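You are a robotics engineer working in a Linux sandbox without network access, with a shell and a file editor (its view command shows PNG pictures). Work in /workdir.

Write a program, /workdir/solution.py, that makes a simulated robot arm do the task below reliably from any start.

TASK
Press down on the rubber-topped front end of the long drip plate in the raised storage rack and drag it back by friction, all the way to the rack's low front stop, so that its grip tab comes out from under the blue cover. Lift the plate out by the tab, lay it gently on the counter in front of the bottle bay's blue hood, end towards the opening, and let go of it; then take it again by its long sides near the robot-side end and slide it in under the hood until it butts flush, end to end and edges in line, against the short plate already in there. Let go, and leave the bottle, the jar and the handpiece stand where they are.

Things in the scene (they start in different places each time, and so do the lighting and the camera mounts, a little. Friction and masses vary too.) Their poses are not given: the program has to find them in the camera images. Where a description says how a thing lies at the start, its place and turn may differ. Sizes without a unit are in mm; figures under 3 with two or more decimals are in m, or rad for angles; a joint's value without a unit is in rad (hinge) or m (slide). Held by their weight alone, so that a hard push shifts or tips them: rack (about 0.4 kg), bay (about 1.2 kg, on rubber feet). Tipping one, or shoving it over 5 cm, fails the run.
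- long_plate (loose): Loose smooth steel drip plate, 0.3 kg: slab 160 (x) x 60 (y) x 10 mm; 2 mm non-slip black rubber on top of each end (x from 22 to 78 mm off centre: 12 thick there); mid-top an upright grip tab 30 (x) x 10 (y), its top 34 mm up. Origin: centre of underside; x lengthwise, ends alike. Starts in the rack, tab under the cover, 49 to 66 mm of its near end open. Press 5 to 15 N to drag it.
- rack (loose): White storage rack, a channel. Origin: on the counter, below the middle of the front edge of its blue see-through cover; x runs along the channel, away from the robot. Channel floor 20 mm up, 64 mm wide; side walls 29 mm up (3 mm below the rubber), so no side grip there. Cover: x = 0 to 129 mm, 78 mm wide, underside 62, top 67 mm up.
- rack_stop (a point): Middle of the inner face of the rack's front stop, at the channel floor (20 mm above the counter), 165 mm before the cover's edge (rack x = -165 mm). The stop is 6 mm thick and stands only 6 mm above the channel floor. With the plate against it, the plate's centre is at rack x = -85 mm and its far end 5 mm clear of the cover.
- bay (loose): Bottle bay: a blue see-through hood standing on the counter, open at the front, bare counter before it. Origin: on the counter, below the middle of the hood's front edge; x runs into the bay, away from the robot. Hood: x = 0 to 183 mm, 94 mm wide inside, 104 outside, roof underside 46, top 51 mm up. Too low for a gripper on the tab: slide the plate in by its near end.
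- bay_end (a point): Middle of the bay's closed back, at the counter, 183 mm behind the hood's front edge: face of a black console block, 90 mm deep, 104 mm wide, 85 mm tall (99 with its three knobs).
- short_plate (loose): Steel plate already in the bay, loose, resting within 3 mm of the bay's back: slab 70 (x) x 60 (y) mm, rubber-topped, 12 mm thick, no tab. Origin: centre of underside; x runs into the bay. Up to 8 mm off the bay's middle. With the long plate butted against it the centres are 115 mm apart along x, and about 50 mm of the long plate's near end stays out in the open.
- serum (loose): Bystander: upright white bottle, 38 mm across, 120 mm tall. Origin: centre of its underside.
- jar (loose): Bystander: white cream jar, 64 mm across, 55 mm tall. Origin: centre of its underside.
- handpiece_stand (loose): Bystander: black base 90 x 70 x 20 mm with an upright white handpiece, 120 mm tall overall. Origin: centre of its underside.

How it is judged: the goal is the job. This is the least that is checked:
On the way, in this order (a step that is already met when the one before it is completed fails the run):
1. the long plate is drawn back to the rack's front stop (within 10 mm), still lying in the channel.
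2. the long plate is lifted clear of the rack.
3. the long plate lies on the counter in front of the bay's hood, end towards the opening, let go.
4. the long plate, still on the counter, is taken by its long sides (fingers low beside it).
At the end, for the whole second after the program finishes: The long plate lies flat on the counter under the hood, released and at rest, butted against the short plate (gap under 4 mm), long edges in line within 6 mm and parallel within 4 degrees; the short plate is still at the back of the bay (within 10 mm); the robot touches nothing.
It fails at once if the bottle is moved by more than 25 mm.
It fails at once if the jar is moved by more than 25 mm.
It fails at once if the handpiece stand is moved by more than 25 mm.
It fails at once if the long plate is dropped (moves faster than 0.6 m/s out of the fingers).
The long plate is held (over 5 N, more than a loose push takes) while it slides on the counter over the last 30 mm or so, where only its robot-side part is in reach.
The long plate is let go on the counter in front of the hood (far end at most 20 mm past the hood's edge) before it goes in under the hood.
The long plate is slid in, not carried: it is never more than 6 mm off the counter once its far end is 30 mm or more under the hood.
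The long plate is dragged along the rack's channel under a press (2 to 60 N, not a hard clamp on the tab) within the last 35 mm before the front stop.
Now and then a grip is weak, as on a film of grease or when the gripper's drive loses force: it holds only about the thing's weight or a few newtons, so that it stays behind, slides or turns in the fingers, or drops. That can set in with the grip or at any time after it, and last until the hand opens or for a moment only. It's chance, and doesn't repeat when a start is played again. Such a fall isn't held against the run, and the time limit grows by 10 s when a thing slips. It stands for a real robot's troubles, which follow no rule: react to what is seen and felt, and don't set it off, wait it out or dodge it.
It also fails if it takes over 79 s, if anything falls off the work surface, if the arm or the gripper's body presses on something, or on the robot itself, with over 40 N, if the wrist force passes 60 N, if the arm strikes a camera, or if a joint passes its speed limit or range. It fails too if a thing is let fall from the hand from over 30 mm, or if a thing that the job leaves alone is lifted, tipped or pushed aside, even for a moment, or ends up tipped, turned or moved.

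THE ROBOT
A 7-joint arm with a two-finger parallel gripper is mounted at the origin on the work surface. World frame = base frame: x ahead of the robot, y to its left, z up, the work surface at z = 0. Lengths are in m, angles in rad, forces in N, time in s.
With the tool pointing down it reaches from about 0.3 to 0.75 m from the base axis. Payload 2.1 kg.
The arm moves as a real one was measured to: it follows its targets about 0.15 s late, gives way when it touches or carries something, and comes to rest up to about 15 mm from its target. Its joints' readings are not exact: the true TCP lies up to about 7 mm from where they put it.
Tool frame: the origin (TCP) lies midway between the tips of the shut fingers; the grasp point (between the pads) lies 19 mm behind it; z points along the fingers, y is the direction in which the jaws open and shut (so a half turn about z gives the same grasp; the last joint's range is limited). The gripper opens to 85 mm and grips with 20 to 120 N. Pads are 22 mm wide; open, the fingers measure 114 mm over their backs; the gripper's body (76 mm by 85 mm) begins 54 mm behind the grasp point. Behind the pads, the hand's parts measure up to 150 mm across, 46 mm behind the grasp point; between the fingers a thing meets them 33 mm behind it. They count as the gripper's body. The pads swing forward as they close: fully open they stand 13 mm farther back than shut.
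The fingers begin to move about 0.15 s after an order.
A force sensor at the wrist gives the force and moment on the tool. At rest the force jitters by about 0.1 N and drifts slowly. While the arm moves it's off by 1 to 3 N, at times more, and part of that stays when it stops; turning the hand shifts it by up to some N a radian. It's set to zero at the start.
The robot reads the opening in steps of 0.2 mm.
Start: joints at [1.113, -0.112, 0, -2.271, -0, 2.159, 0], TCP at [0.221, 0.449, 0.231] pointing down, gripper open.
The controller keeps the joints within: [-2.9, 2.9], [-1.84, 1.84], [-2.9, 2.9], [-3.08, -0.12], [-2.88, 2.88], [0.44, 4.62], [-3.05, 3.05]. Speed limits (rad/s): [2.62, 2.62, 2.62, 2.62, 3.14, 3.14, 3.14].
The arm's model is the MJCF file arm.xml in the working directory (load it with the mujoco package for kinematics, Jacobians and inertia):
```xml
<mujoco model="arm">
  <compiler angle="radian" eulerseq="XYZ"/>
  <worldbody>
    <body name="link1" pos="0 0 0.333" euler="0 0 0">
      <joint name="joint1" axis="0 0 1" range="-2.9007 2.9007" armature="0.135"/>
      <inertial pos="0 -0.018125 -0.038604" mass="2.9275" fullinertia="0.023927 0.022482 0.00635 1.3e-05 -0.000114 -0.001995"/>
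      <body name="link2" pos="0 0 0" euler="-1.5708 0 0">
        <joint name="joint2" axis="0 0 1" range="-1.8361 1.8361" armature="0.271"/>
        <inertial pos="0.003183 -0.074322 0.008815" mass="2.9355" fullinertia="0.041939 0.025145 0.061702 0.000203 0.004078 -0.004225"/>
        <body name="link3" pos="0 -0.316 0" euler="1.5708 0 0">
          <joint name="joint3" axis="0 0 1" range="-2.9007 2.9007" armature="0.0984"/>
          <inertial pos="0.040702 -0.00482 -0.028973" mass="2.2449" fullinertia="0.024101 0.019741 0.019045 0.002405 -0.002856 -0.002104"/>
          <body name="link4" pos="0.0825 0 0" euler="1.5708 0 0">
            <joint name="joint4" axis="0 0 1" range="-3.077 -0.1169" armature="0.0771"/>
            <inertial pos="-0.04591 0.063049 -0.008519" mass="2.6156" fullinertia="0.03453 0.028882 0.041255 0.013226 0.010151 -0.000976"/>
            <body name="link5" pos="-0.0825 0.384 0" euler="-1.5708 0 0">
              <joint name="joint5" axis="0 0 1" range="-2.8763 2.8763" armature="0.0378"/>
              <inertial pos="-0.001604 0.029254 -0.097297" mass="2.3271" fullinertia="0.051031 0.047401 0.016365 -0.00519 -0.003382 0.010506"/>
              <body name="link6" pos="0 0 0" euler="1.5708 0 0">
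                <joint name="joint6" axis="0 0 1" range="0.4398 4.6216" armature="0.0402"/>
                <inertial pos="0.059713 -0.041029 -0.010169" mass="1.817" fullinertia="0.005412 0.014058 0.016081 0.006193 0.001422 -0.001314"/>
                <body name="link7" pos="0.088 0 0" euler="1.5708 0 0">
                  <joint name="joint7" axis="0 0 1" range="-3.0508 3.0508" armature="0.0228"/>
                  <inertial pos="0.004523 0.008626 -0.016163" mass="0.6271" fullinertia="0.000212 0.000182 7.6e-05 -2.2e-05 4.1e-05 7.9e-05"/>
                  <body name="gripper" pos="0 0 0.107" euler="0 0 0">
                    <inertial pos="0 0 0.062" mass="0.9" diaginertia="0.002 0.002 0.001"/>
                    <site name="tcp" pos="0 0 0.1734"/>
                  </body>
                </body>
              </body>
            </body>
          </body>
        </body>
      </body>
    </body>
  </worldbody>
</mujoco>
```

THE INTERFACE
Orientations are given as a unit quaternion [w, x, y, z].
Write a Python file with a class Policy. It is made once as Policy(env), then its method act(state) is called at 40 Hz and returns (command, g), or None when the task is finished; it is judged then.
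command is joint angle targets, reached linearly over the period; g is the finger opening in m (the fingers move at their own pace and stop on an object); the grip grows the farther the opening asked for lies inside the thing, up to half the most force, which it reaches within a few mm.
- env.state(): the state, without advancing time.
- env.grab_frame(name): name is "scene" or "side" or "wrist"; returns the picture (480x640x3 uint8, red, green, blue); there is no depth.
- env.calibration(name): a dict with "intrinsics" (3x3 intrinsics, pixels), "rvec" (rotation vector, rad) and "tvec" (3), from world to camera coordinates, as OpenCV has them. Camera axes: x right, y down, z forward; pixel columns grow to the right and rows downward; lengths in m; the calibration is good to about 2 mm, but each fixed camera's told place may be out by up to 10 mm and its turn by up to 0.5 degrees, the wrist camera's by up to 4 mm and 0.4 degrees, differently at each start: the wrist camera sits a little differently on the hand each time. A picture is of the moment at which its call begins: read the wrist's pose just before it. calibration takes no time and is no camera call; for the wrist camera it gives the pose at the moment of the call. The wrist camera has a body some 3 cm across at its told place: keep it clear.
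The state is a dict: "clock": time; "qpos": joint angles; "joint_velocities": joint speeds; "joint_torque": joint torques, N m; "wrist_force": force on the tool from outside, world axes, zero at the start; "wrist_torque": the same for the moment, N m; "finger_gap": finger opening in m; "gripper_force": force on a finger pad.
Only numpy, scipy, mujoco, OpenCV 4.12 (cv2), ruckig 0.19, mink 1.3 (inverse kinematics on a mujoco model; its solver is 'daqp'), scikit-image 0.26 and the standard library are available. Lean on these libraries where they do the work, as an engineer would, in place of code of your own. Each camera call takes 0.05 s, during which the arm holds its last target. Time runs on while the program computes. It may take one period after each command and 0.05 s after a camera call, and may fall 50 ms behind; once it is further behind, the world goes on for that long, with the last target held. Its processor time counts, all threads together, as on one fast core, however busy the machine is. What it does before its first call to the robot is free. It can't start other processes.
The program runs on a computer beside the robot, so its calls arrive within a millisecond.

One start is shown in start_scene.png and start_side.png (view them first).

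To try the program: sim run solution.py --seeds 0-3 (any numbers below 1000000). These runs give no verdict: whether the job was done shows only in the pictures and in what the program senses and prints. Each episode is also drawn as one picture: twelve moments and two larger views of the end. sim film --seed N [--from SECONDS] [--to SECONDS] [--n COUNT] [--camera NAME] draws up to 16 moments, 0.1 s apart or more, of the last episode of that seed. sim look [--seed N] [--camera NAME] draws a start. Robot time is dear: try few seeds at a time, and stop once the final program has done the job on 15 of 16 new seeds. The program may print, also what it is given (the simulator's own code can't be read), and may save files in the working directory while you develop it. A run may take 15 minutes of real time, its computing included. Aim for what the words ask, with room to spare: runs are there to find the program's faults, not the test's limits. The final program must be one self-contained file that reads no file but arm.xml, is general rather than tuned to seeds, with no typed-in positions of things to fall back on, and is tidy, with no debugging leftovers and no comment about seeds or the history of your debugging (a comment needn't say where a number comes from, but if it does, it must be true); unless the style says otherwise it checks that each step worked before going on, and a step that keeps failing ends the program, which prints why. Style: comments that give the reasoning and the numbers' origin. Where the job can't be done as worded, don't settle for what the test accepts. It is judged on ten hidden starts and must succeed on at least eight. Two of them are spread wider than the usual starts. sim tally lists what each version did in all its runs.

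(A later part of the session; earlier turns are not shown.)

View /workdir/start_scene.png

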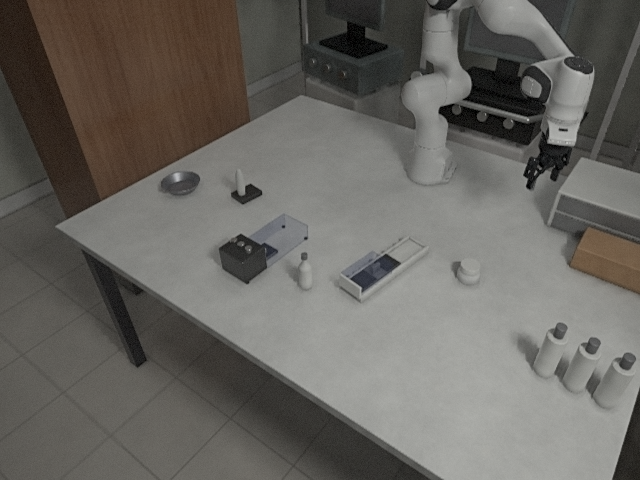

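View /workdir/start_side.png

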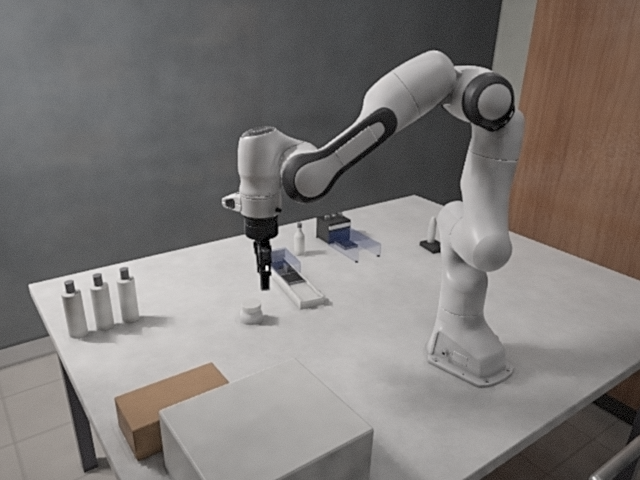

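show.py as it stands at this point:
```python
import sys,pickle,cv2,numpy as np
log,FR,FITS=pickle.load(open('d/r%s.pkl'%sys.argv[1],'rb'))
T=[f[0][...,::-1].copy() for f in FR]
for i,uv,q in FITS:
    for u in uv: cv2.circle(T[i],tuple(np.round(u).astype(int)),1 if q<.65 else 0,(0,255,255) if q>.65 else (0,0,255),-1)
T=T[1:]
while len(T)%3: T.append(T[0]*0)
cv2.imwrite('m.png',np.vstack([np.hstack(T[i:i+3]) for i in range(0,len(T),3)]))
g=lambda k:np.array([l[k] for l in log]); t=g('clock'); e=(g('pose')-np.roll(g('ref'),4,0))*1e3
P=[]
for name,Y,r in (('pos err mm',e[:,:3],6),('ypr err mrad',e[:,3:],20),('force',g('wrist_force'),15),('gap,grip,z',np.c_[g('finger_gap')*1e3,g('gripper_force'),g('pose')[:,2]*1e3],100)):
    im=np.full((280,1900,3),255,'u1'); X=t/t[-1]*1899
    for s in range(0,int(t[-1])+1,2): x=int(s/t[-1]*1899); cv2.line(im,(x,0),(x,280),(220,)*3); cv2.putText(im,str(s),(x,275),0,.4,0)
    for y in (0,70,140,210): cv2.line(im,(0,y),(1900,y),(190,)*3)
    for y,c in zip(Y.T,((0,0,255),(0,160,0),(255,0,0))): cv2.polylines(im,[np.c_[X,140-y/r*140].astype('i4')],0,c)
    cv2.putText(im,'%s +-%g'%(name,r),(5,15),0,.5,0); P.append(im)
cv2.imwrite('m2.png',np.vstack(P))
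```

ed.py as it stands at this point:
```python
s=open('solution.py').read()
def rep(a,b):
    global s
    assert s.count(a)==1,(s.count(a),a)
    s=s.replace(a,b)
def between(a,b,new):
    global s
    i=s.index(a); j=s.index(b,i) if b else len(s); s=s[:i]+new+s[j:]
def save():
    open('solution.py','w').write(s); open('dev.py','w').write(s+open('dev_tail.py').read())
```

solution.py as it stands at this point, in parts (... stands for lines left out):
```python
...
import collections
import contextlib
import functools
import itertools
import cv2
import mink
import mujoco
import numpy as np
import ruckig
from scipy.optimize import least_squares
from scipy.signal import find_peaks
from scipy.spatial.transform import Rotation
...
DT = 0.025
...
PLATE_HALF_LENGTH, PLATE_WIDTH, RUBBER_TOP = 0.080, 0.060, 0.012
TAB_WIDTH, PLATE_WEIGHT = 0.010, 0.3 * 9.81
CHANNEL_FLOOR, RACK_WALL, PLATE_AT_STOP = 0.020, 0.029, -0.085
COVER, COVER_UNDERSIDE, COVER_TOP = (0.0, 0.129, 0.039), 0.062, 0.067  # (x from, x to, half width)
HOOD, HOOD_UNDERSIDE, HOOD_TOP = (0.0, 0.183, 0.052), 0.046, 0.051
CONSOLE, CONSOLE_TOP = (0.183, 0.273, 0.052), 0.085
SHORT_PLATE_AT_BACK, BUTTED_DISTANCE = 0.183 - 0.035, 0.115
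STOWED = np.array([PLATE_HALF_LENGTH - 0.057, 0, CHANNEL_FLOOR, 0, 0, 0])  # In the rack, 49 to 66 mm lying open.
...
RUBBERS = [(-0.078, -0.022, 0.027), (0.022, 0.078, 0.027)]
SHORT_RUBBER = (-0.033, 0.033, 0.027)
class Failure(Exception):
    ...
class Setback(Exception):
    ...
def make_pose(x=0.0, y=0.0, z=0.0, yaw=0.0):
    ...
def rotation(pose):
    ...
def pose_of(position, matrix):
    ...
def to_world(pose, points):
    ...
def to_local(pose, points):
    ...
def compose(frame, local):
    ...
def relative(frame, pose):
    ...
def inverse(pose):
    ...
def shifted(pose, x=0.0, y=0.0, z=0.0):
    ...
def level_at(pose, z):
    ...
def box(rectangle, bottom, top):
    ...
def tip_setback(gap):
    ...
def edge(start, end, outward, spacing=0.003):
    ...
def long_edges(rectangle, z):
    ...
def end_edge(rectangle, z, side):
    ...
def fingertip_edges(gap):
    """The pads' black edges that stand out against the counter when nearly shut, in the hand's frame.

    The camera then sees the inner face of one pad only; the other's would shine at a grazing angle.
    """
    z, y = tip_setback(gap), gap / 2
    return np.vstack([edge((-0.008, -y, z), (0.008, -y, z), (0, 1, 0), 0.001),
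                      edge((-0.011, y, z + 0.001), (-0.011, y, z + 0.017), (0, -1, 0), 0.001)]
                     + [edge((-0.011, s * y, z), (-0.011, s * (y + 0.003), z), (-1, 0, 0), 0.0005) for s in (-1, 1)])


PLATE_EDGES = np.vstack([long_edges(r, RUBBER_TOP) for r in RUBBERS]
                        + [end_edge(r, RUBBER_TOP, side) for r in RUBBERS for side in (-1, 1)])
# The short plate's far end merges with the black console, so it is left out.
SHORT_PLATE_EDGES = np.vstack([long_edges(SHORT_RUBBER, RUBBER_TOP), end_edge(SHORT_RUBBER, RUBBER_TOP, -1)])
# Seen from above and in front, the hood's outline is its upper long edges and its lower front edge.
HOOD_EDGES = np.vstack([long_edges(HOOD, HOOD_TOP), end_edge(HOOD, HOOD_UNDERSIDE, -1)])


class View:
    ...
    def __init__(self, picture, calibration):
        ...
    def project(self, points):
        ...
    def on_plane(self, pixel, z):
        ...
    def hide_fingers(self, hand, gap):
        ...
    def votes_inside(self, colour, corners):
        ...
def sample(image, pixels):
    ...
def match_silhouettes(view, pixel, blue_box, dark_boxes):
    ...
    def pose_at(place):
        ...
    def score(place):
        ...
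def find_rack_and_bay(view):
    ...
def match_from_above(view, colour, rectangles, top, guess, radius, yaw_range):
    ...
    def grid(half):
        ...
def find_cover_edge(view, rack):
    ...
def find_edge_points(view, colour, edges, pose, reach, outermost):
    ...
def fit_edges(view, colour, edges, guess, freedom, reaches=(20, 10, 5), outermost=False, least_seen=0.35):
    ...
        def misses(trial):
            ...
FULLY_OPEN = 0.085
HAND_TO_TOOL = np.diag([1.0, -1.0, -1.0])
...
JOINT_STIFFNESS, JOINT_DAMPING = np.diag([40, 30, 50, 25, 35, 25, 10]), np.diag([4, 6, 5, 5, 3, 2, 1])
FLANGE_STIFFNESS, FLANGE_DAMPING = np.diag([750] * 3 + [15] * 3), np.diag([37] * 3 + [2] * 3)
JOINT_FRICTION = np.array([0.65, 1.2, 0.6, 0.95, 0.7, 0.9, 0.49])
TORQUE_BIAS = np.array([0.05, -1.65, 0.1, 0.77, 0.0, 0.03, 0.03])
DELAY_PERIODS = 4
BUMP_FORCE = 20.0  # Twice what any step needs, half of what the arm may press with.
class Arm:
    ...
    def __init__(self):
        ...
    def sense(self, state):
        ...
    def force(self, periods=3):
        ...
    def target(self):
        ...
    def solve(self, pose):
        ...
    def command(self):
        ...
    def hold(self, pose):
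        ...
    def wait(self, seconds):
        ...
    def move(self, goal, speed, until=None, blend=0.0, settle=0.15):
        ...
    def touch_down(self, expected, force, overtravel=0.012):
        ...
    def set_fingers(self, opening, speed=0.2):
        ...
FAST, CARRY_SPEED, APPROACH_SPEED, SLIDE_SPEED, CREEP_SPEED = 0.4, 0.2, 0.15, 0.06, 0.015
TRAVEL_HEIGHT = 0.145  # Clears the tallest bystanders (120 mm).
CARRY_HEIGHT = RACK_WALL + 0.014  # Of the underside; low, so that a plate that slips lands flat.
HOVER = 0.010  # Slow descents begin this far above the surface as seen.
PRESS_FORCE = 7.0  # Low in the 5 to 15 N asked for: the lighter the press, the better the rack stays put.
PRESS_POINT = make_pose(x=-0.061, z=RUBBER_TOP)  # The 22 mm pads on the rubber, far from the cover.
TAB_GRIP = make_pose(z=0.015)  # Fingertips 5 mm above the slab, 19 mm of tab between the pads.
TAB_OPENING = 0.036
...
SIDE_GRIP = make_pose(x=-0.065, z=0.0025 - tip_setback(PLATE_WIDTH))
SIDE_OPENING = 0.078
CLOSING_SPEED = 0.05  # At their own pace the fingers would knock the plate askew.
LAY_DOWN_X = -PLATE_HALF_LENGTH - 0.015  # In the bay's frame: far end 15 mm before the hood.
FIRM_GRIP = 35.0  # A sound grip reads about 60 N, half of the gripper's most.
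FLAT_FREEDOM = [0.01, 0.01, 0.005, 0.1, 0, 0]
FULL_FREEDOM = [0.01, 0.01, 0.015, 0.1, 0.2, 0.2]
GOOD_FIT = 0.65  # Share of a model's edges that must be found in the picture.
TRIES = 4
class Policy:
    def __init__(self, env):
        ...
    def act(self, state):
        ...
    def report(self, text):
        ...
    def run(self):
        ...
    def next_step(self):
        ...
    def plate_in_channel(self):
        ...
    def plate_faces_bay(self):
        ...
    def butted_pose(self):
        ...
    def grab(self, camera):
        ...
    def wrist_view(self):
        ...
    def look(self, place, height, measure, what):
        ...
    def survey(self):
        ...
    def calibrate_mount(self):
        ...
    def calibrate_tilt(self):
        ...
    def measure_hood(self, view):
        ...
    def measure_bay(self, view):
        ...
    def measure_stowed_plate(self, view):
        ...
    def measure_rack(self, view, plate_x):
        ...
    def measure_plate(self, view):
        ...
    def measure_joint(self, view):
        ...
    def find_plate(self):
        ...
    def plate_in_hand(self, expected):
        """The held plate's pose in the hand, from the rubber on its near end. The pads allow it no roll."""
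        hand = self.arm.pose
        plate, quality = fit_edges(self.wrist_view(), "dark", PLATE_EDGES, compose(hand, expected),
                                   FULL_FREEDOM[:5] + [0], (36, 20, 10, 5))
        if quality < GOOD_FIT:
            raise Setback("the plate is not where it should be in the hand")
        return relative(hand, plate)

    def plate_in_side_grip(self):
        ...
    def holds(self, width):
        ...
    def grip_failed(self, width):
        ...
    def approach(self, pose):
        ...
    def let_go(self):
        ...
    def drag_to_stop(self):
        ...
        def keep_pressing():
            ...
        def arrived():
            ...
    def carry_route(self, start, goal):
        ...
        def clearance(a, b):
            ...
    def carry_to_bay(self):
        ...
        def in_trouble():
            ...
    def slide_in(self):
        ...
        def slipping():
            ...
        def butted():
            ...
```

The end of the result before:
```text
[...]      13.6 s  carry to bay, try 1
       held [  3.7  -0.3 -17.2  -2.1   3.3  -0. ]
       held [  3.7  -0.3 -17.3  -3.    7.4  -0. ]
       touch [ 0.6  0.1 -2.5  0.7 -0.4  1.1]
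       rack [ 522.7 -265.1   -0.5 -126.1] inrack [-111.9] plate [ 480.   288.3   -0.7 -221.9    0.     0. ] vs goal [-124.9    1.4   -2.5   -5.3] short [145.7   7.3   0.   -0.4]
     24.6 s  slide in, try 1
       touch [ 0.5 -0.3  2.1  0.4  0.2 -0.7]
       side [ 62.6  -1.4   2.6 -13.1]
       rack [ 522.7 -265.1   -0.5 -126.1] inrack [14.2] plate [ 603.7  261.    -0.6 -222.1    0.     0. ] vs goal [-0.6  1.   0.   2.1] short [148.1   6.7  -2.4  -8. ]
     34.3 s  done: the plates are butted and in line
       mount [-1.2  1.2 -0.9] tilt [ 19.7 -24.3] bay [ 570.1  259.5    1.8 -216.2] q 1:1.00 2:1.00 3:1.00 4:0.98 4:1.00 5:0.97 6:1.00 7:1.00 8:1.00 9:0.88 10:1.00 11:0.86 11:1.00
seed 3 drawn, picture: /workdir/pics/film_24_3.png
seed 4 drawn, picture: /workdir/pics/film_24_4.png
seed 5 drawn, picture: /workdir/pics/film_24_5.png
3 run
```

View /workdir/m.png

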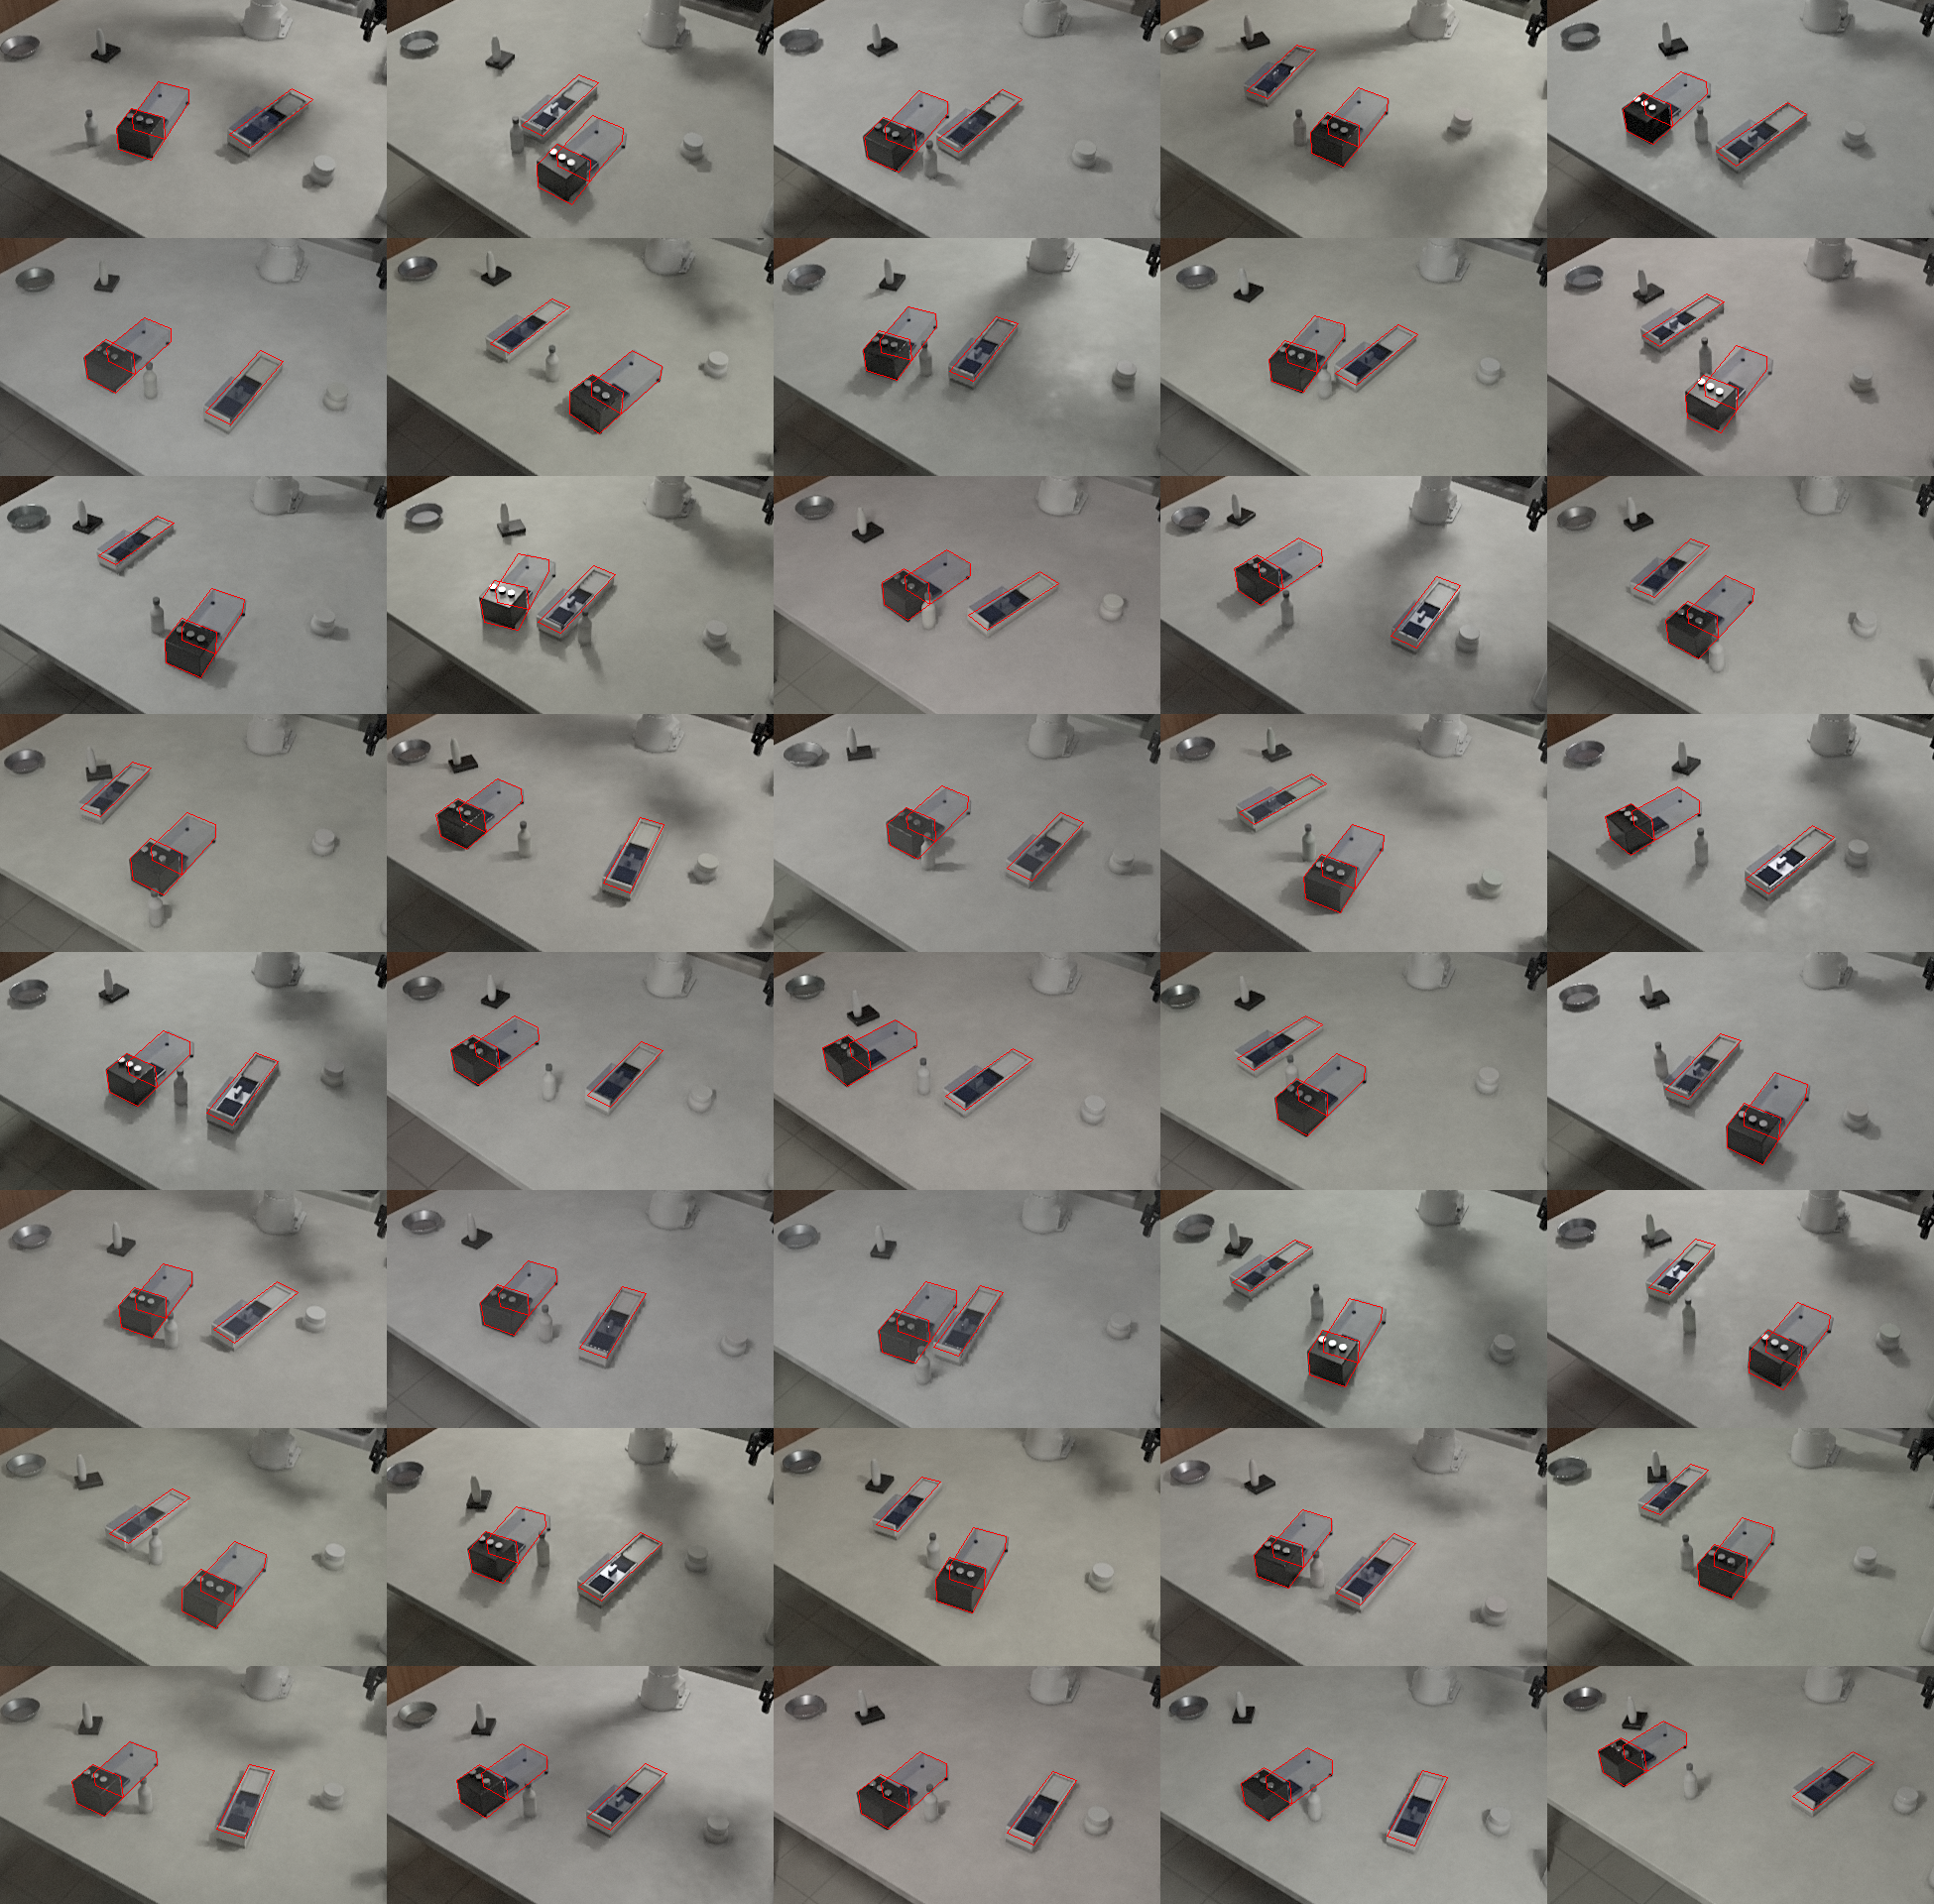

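```bash
cd /workdir; python show.py 09206; python -c "
import cv2,numpy as np; m=cv2.imread('m.png'); a=np.hstack([m[1000:1300,100:380],m[1000:1300,740:1020]]); cv2.imwrite('a.png',a)"; python show.py 30718; python -c "
import cv2,numpy as np; m=cv2.imread('m.png'); a=np.hstack([cv2.imread('a.png'),m[1620:1920,100:380]]); cv2.imwrite('m.png',cv2.resize(a,None,fx=2.3,fy=2.3))"
```

View /workdir/m.png

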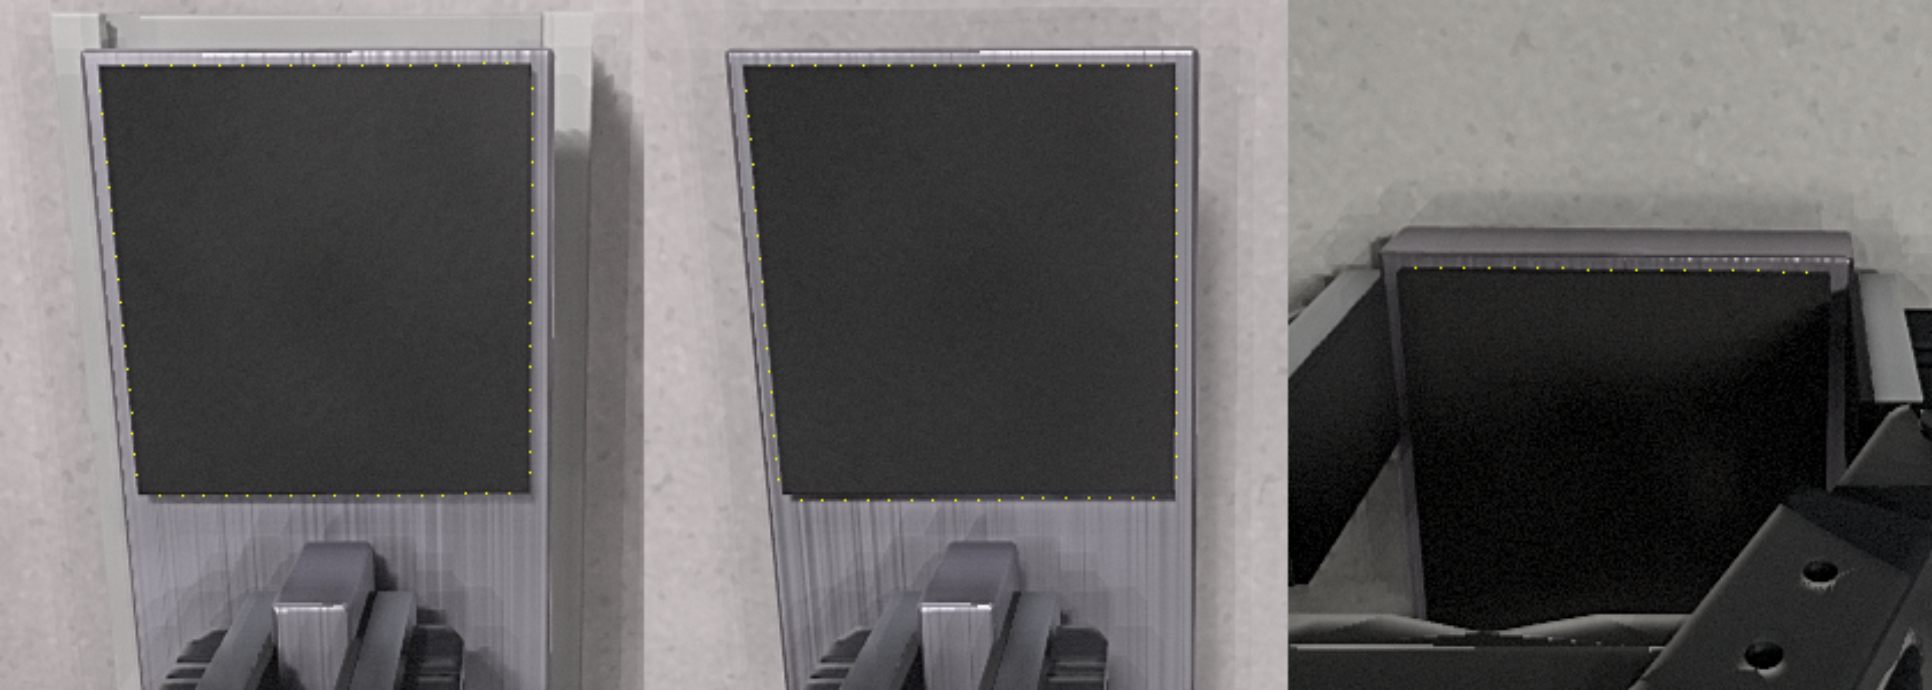

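```bash
cd /workdir; python - <<'E'
from ed import *
rep("# The short plate's far end merges","""# In the hand only the near rubber shows. A shadow along its inner edge would pass for a tilt.
HELD_PLATE_EDGES = np.vstack([long_edges(RUBBERS[0], RUBBER_TOP), end_edge(RUBBERS[0], RUBBER_TOP, -1)])
# The short plate's far end merges""")
rep('"dark", PLATE_EDGES, compose(hand, expected)','"dark", HELD_PLATE_EDGES, compose(hand, expected)')
save()
E
cat > v10.py <<'E'
from solution import *
import pickle,sys,types
np.set_printoptions(precision=1,suppress=True,linewidth=250)
P=Policy(None)
def load(fr):
    pic,c,st,h,m=fr; P.grab=lambda n:View(pic,c); P.arm.pose=h; P.arm.state=st; P.mount_error=m['mount']; P.sight_tilt=m['tilt']; P.rack,P.bay,P.plate,P.short_plate=m['rack'],m['bay'],m['plate'],m['short']
if __name__=='__main__':
  for id in ('74148','09206','30718'):
    FR=pickle.load(open('d/r%s.pkl'%id,'rb'))[1]
    for i in (7,8): load(FR[i]); print(P.plate_in_hand(-TAB_GRIP)*1e3)
E
python v10.py
mk(){ cat dev.py > $1; cat >> $1 <<E
def fault(s,r,S={}):
    st=s.arm.state
    if 't' not in S and s.rack is not None and s.holds(.01) and st['gripper_force']>40 and abs(relative(s.rack,s.arm.pose)[1])>$2: S['t']=st['clock']; print('INJECT',st['clock'])
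    if 't' in S and st['clock']<S['t']+.2: return r[0],.0135
    return r
Policy.fault=fault
E
}; mk fa.py 0.14; mk fb.py 0.008; sim run fa.py --seeds 115; sim run fb.py --seeds 139
```

```text
[  2.5  -0.3 -16.6  -0.1  -1.   -0. ]
[  2.6  -0.4 -16.6   0.3   0.7  -0. ]
[ -2.3   0.1 -14.1   1.5 -15.5   0. ]
[ -2.4   0.1 -14.4   2.4 -15.4  -0. ]
[  3.9  -0.2 -16.5  -1.6  -7.2  -0. ]
[  3.8  -0.3 -16.8  -2.9   1.   -0. ]
seed 115: ran (40.08 s, 0.06 s of it while the program computed)
  peaks (forces smoothed over 0.04 s; joint_speed as a share of its limit): {'wrist_N': 11.67, 'joint_speed': 0.46}
  printed:
    id 72079
       rack [ 572.4 -280.2   -1.1   97.8] inrack [20.] plate [ 592.3 -278.2   18.9   97.8    0.     0. ] vs goal [  12.6 -340.3   17.5  155.6] short [144.5  -0.3   0.    7. ]
      6.3 s  drag to stop, try 1
       touch [-0.4  0.2  3.1 -0.2  0.6  0.6]
       rack [ 572.8 -279.    -0.7  101.3] inrack [-86.4] plate [ 486.9 -287.7   19.3  101.3    0.     0. ] vs goal [ -92.1 -355.9   18.   159.2] short [144.5  -0.3   0.    7. ]
     12.7 s  carry to bay, try 1
       held [  3.3  -0.1 -18.1  -1.9   6.6  -0. ]
    INJECT 17.8083
     18.0 s  the grip on the tab failed on the way
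       rack [ 572.8 -279.    -0.7  101.3] inrack [-87.6] plate [465.1 -85.9  -1.8 -31.5   0.    0. ] vs goal [-125.5 -155.6   -3.1   26.3] short [144.5  -0.3   0.    7. ]
     19.7 s  carry to bay, try 2
       held [  2.1  -0.1 -17.1   0.5  -4.2   0. ]
       held [  2.1  -0.1 -17.1   0.9  -4.6  -0. ]
       touch [ 0.1  0.3 -2.2 -0.4 -1.1 -0.8]
       rack [ 572.8 -279.    -0.7  101.3] inrack [-61.4] plate [475.6  70.6  -1.3 -66.9   0.    0. ] vs goal [-124.1    1.2   -2.7   -9. ] short [144.5  -0.3   0.    7. ]
     28.9 s  slide in, try 1
       touch [ 0.3 -0.3  2.4 -0.2  0.9 -0.2]
       side [62.8 -0.3  2.6 -2.1]
       rack [ 572.8 -279.    -0.7  101.3] inrack [64.] plate [602.4  63.2  -0.6 -65.1   0.    0. ] vs goal [-0.2  1.   0.  -2.7] short [147.6  -0.7  -1.9   2.3]
     38.7 s  done: the plates are butted and in line
       mount [-0.3 -0.1 -2.8] tilt [  4.8 -35. ] bay [570.   65.2   1.3 -64.8] q 1:1.00 2:1.00 3:0.99 4:0.98 4:1.00 5:0.97 6:1.00 7:1.00 8:0.00 8:1.00 8:1.00 9:1.00 10:1.00 11:1.00 12:1.00 13:0.98 13:1.00
seed 115 drawn, picture: /workdir/pics/film_25_115.png
1 run
seed 139: ran (42.7 s, 0.07 s of it while the program computed)
  peaks (forces smoothed over 0.04 s; joint_speed as a share of its limit): {'wrist_N': 11.2, 'joint_speed': 0.52}
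  printed:
    id 81903
       rack [ 480.3  271.1    2.1 -201.1] inrack [26.5] plate [ 506.2  265.9   22.1 -201.1    0.     0. ] vs goal [-156.5  520.3   19.4  -69.6] short [145.5  -4.6   0.    4.3]
      7.5 s  drag to stop, try 1
       touch [-0.3 -0.1 -0.6  0.6  0.8 -0.3]
       rack [ 480.9  271.7   -0.1 -199.4] inrack [-86.6] plate [ 396.   288.9   19.9 -199.4    0.     0. ] vs goal [-268.9  528.7   17.2  -67.9] short [145.5  -4.6   0.    4.3]
     14.1 s  carry to bay, try 1
       held [ -3.3  -0.  -14.6  -0.9  -9.4  -0. ]
    INJECT 18.725
     19.1 s  the grip on the tab failed on the way
       rack [ 480.9  271.7   -0.1 -199.4] inrack [-105.8] plate [ 362.4  219.1   -0.6 -204.7    0.     0. ] vs goal [-293.1  455.1   -3.3  -73.2] short [145.5  -4.6   0.    4.3]
     20.9 s  carry to bay, try 2
       held [ -3.9   0.  -14.1  -0.7  -8.4  -0. ]
       held [ -3.9   0.2 -14.    1.5 -14.   -0. ]
       touch [-0.2 -0.3 -2.2  0.2 -0.6  0.1]
       rack [ 480.9  271.7   -0.1 -199.4] inrack [92.5] plate [ 469.1 -253.8    0.3 -138.4    0.     0. ] vs goal [-125.2    0.3   -2.4   -6.8] short [145.5  -4.6   0.    4.3]
     31.6 s  slide in, try 1
       touch [ 0.1 -0.1  1.3  1.3  0.7  0.1]
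       side [63.5 -0.8  2.6 -8.9]
       rack [ 480.9  271.7   -0.1 -199.4] inrack [220.] plate [ 596.  -269.1    0.7 -135.1    0.     0. ] vs goal [0.7 1.4 0.  3.7] short [147.4  -5.   -2.   -2.9]
     41.4 s  done: the plates are butted and in line
       mount [ 3.9 -1.2  1.5] tilt [ -5.7 -26.1] bay [ 563.6 -261.4    2.7 -135.9] q 1:1.00 2:0.99 3:0.95 4:0.95 4:0.98 5:0.86 6:0.96 7:1.00 8:0.00 8:0.99 8:1.00 9:1.00 10:1.00 11:1.00 12:1.00 13:0.97 13:1.00
seed 139 drawn, picture: /workdir/pics/film_26_139.png
1 run
```

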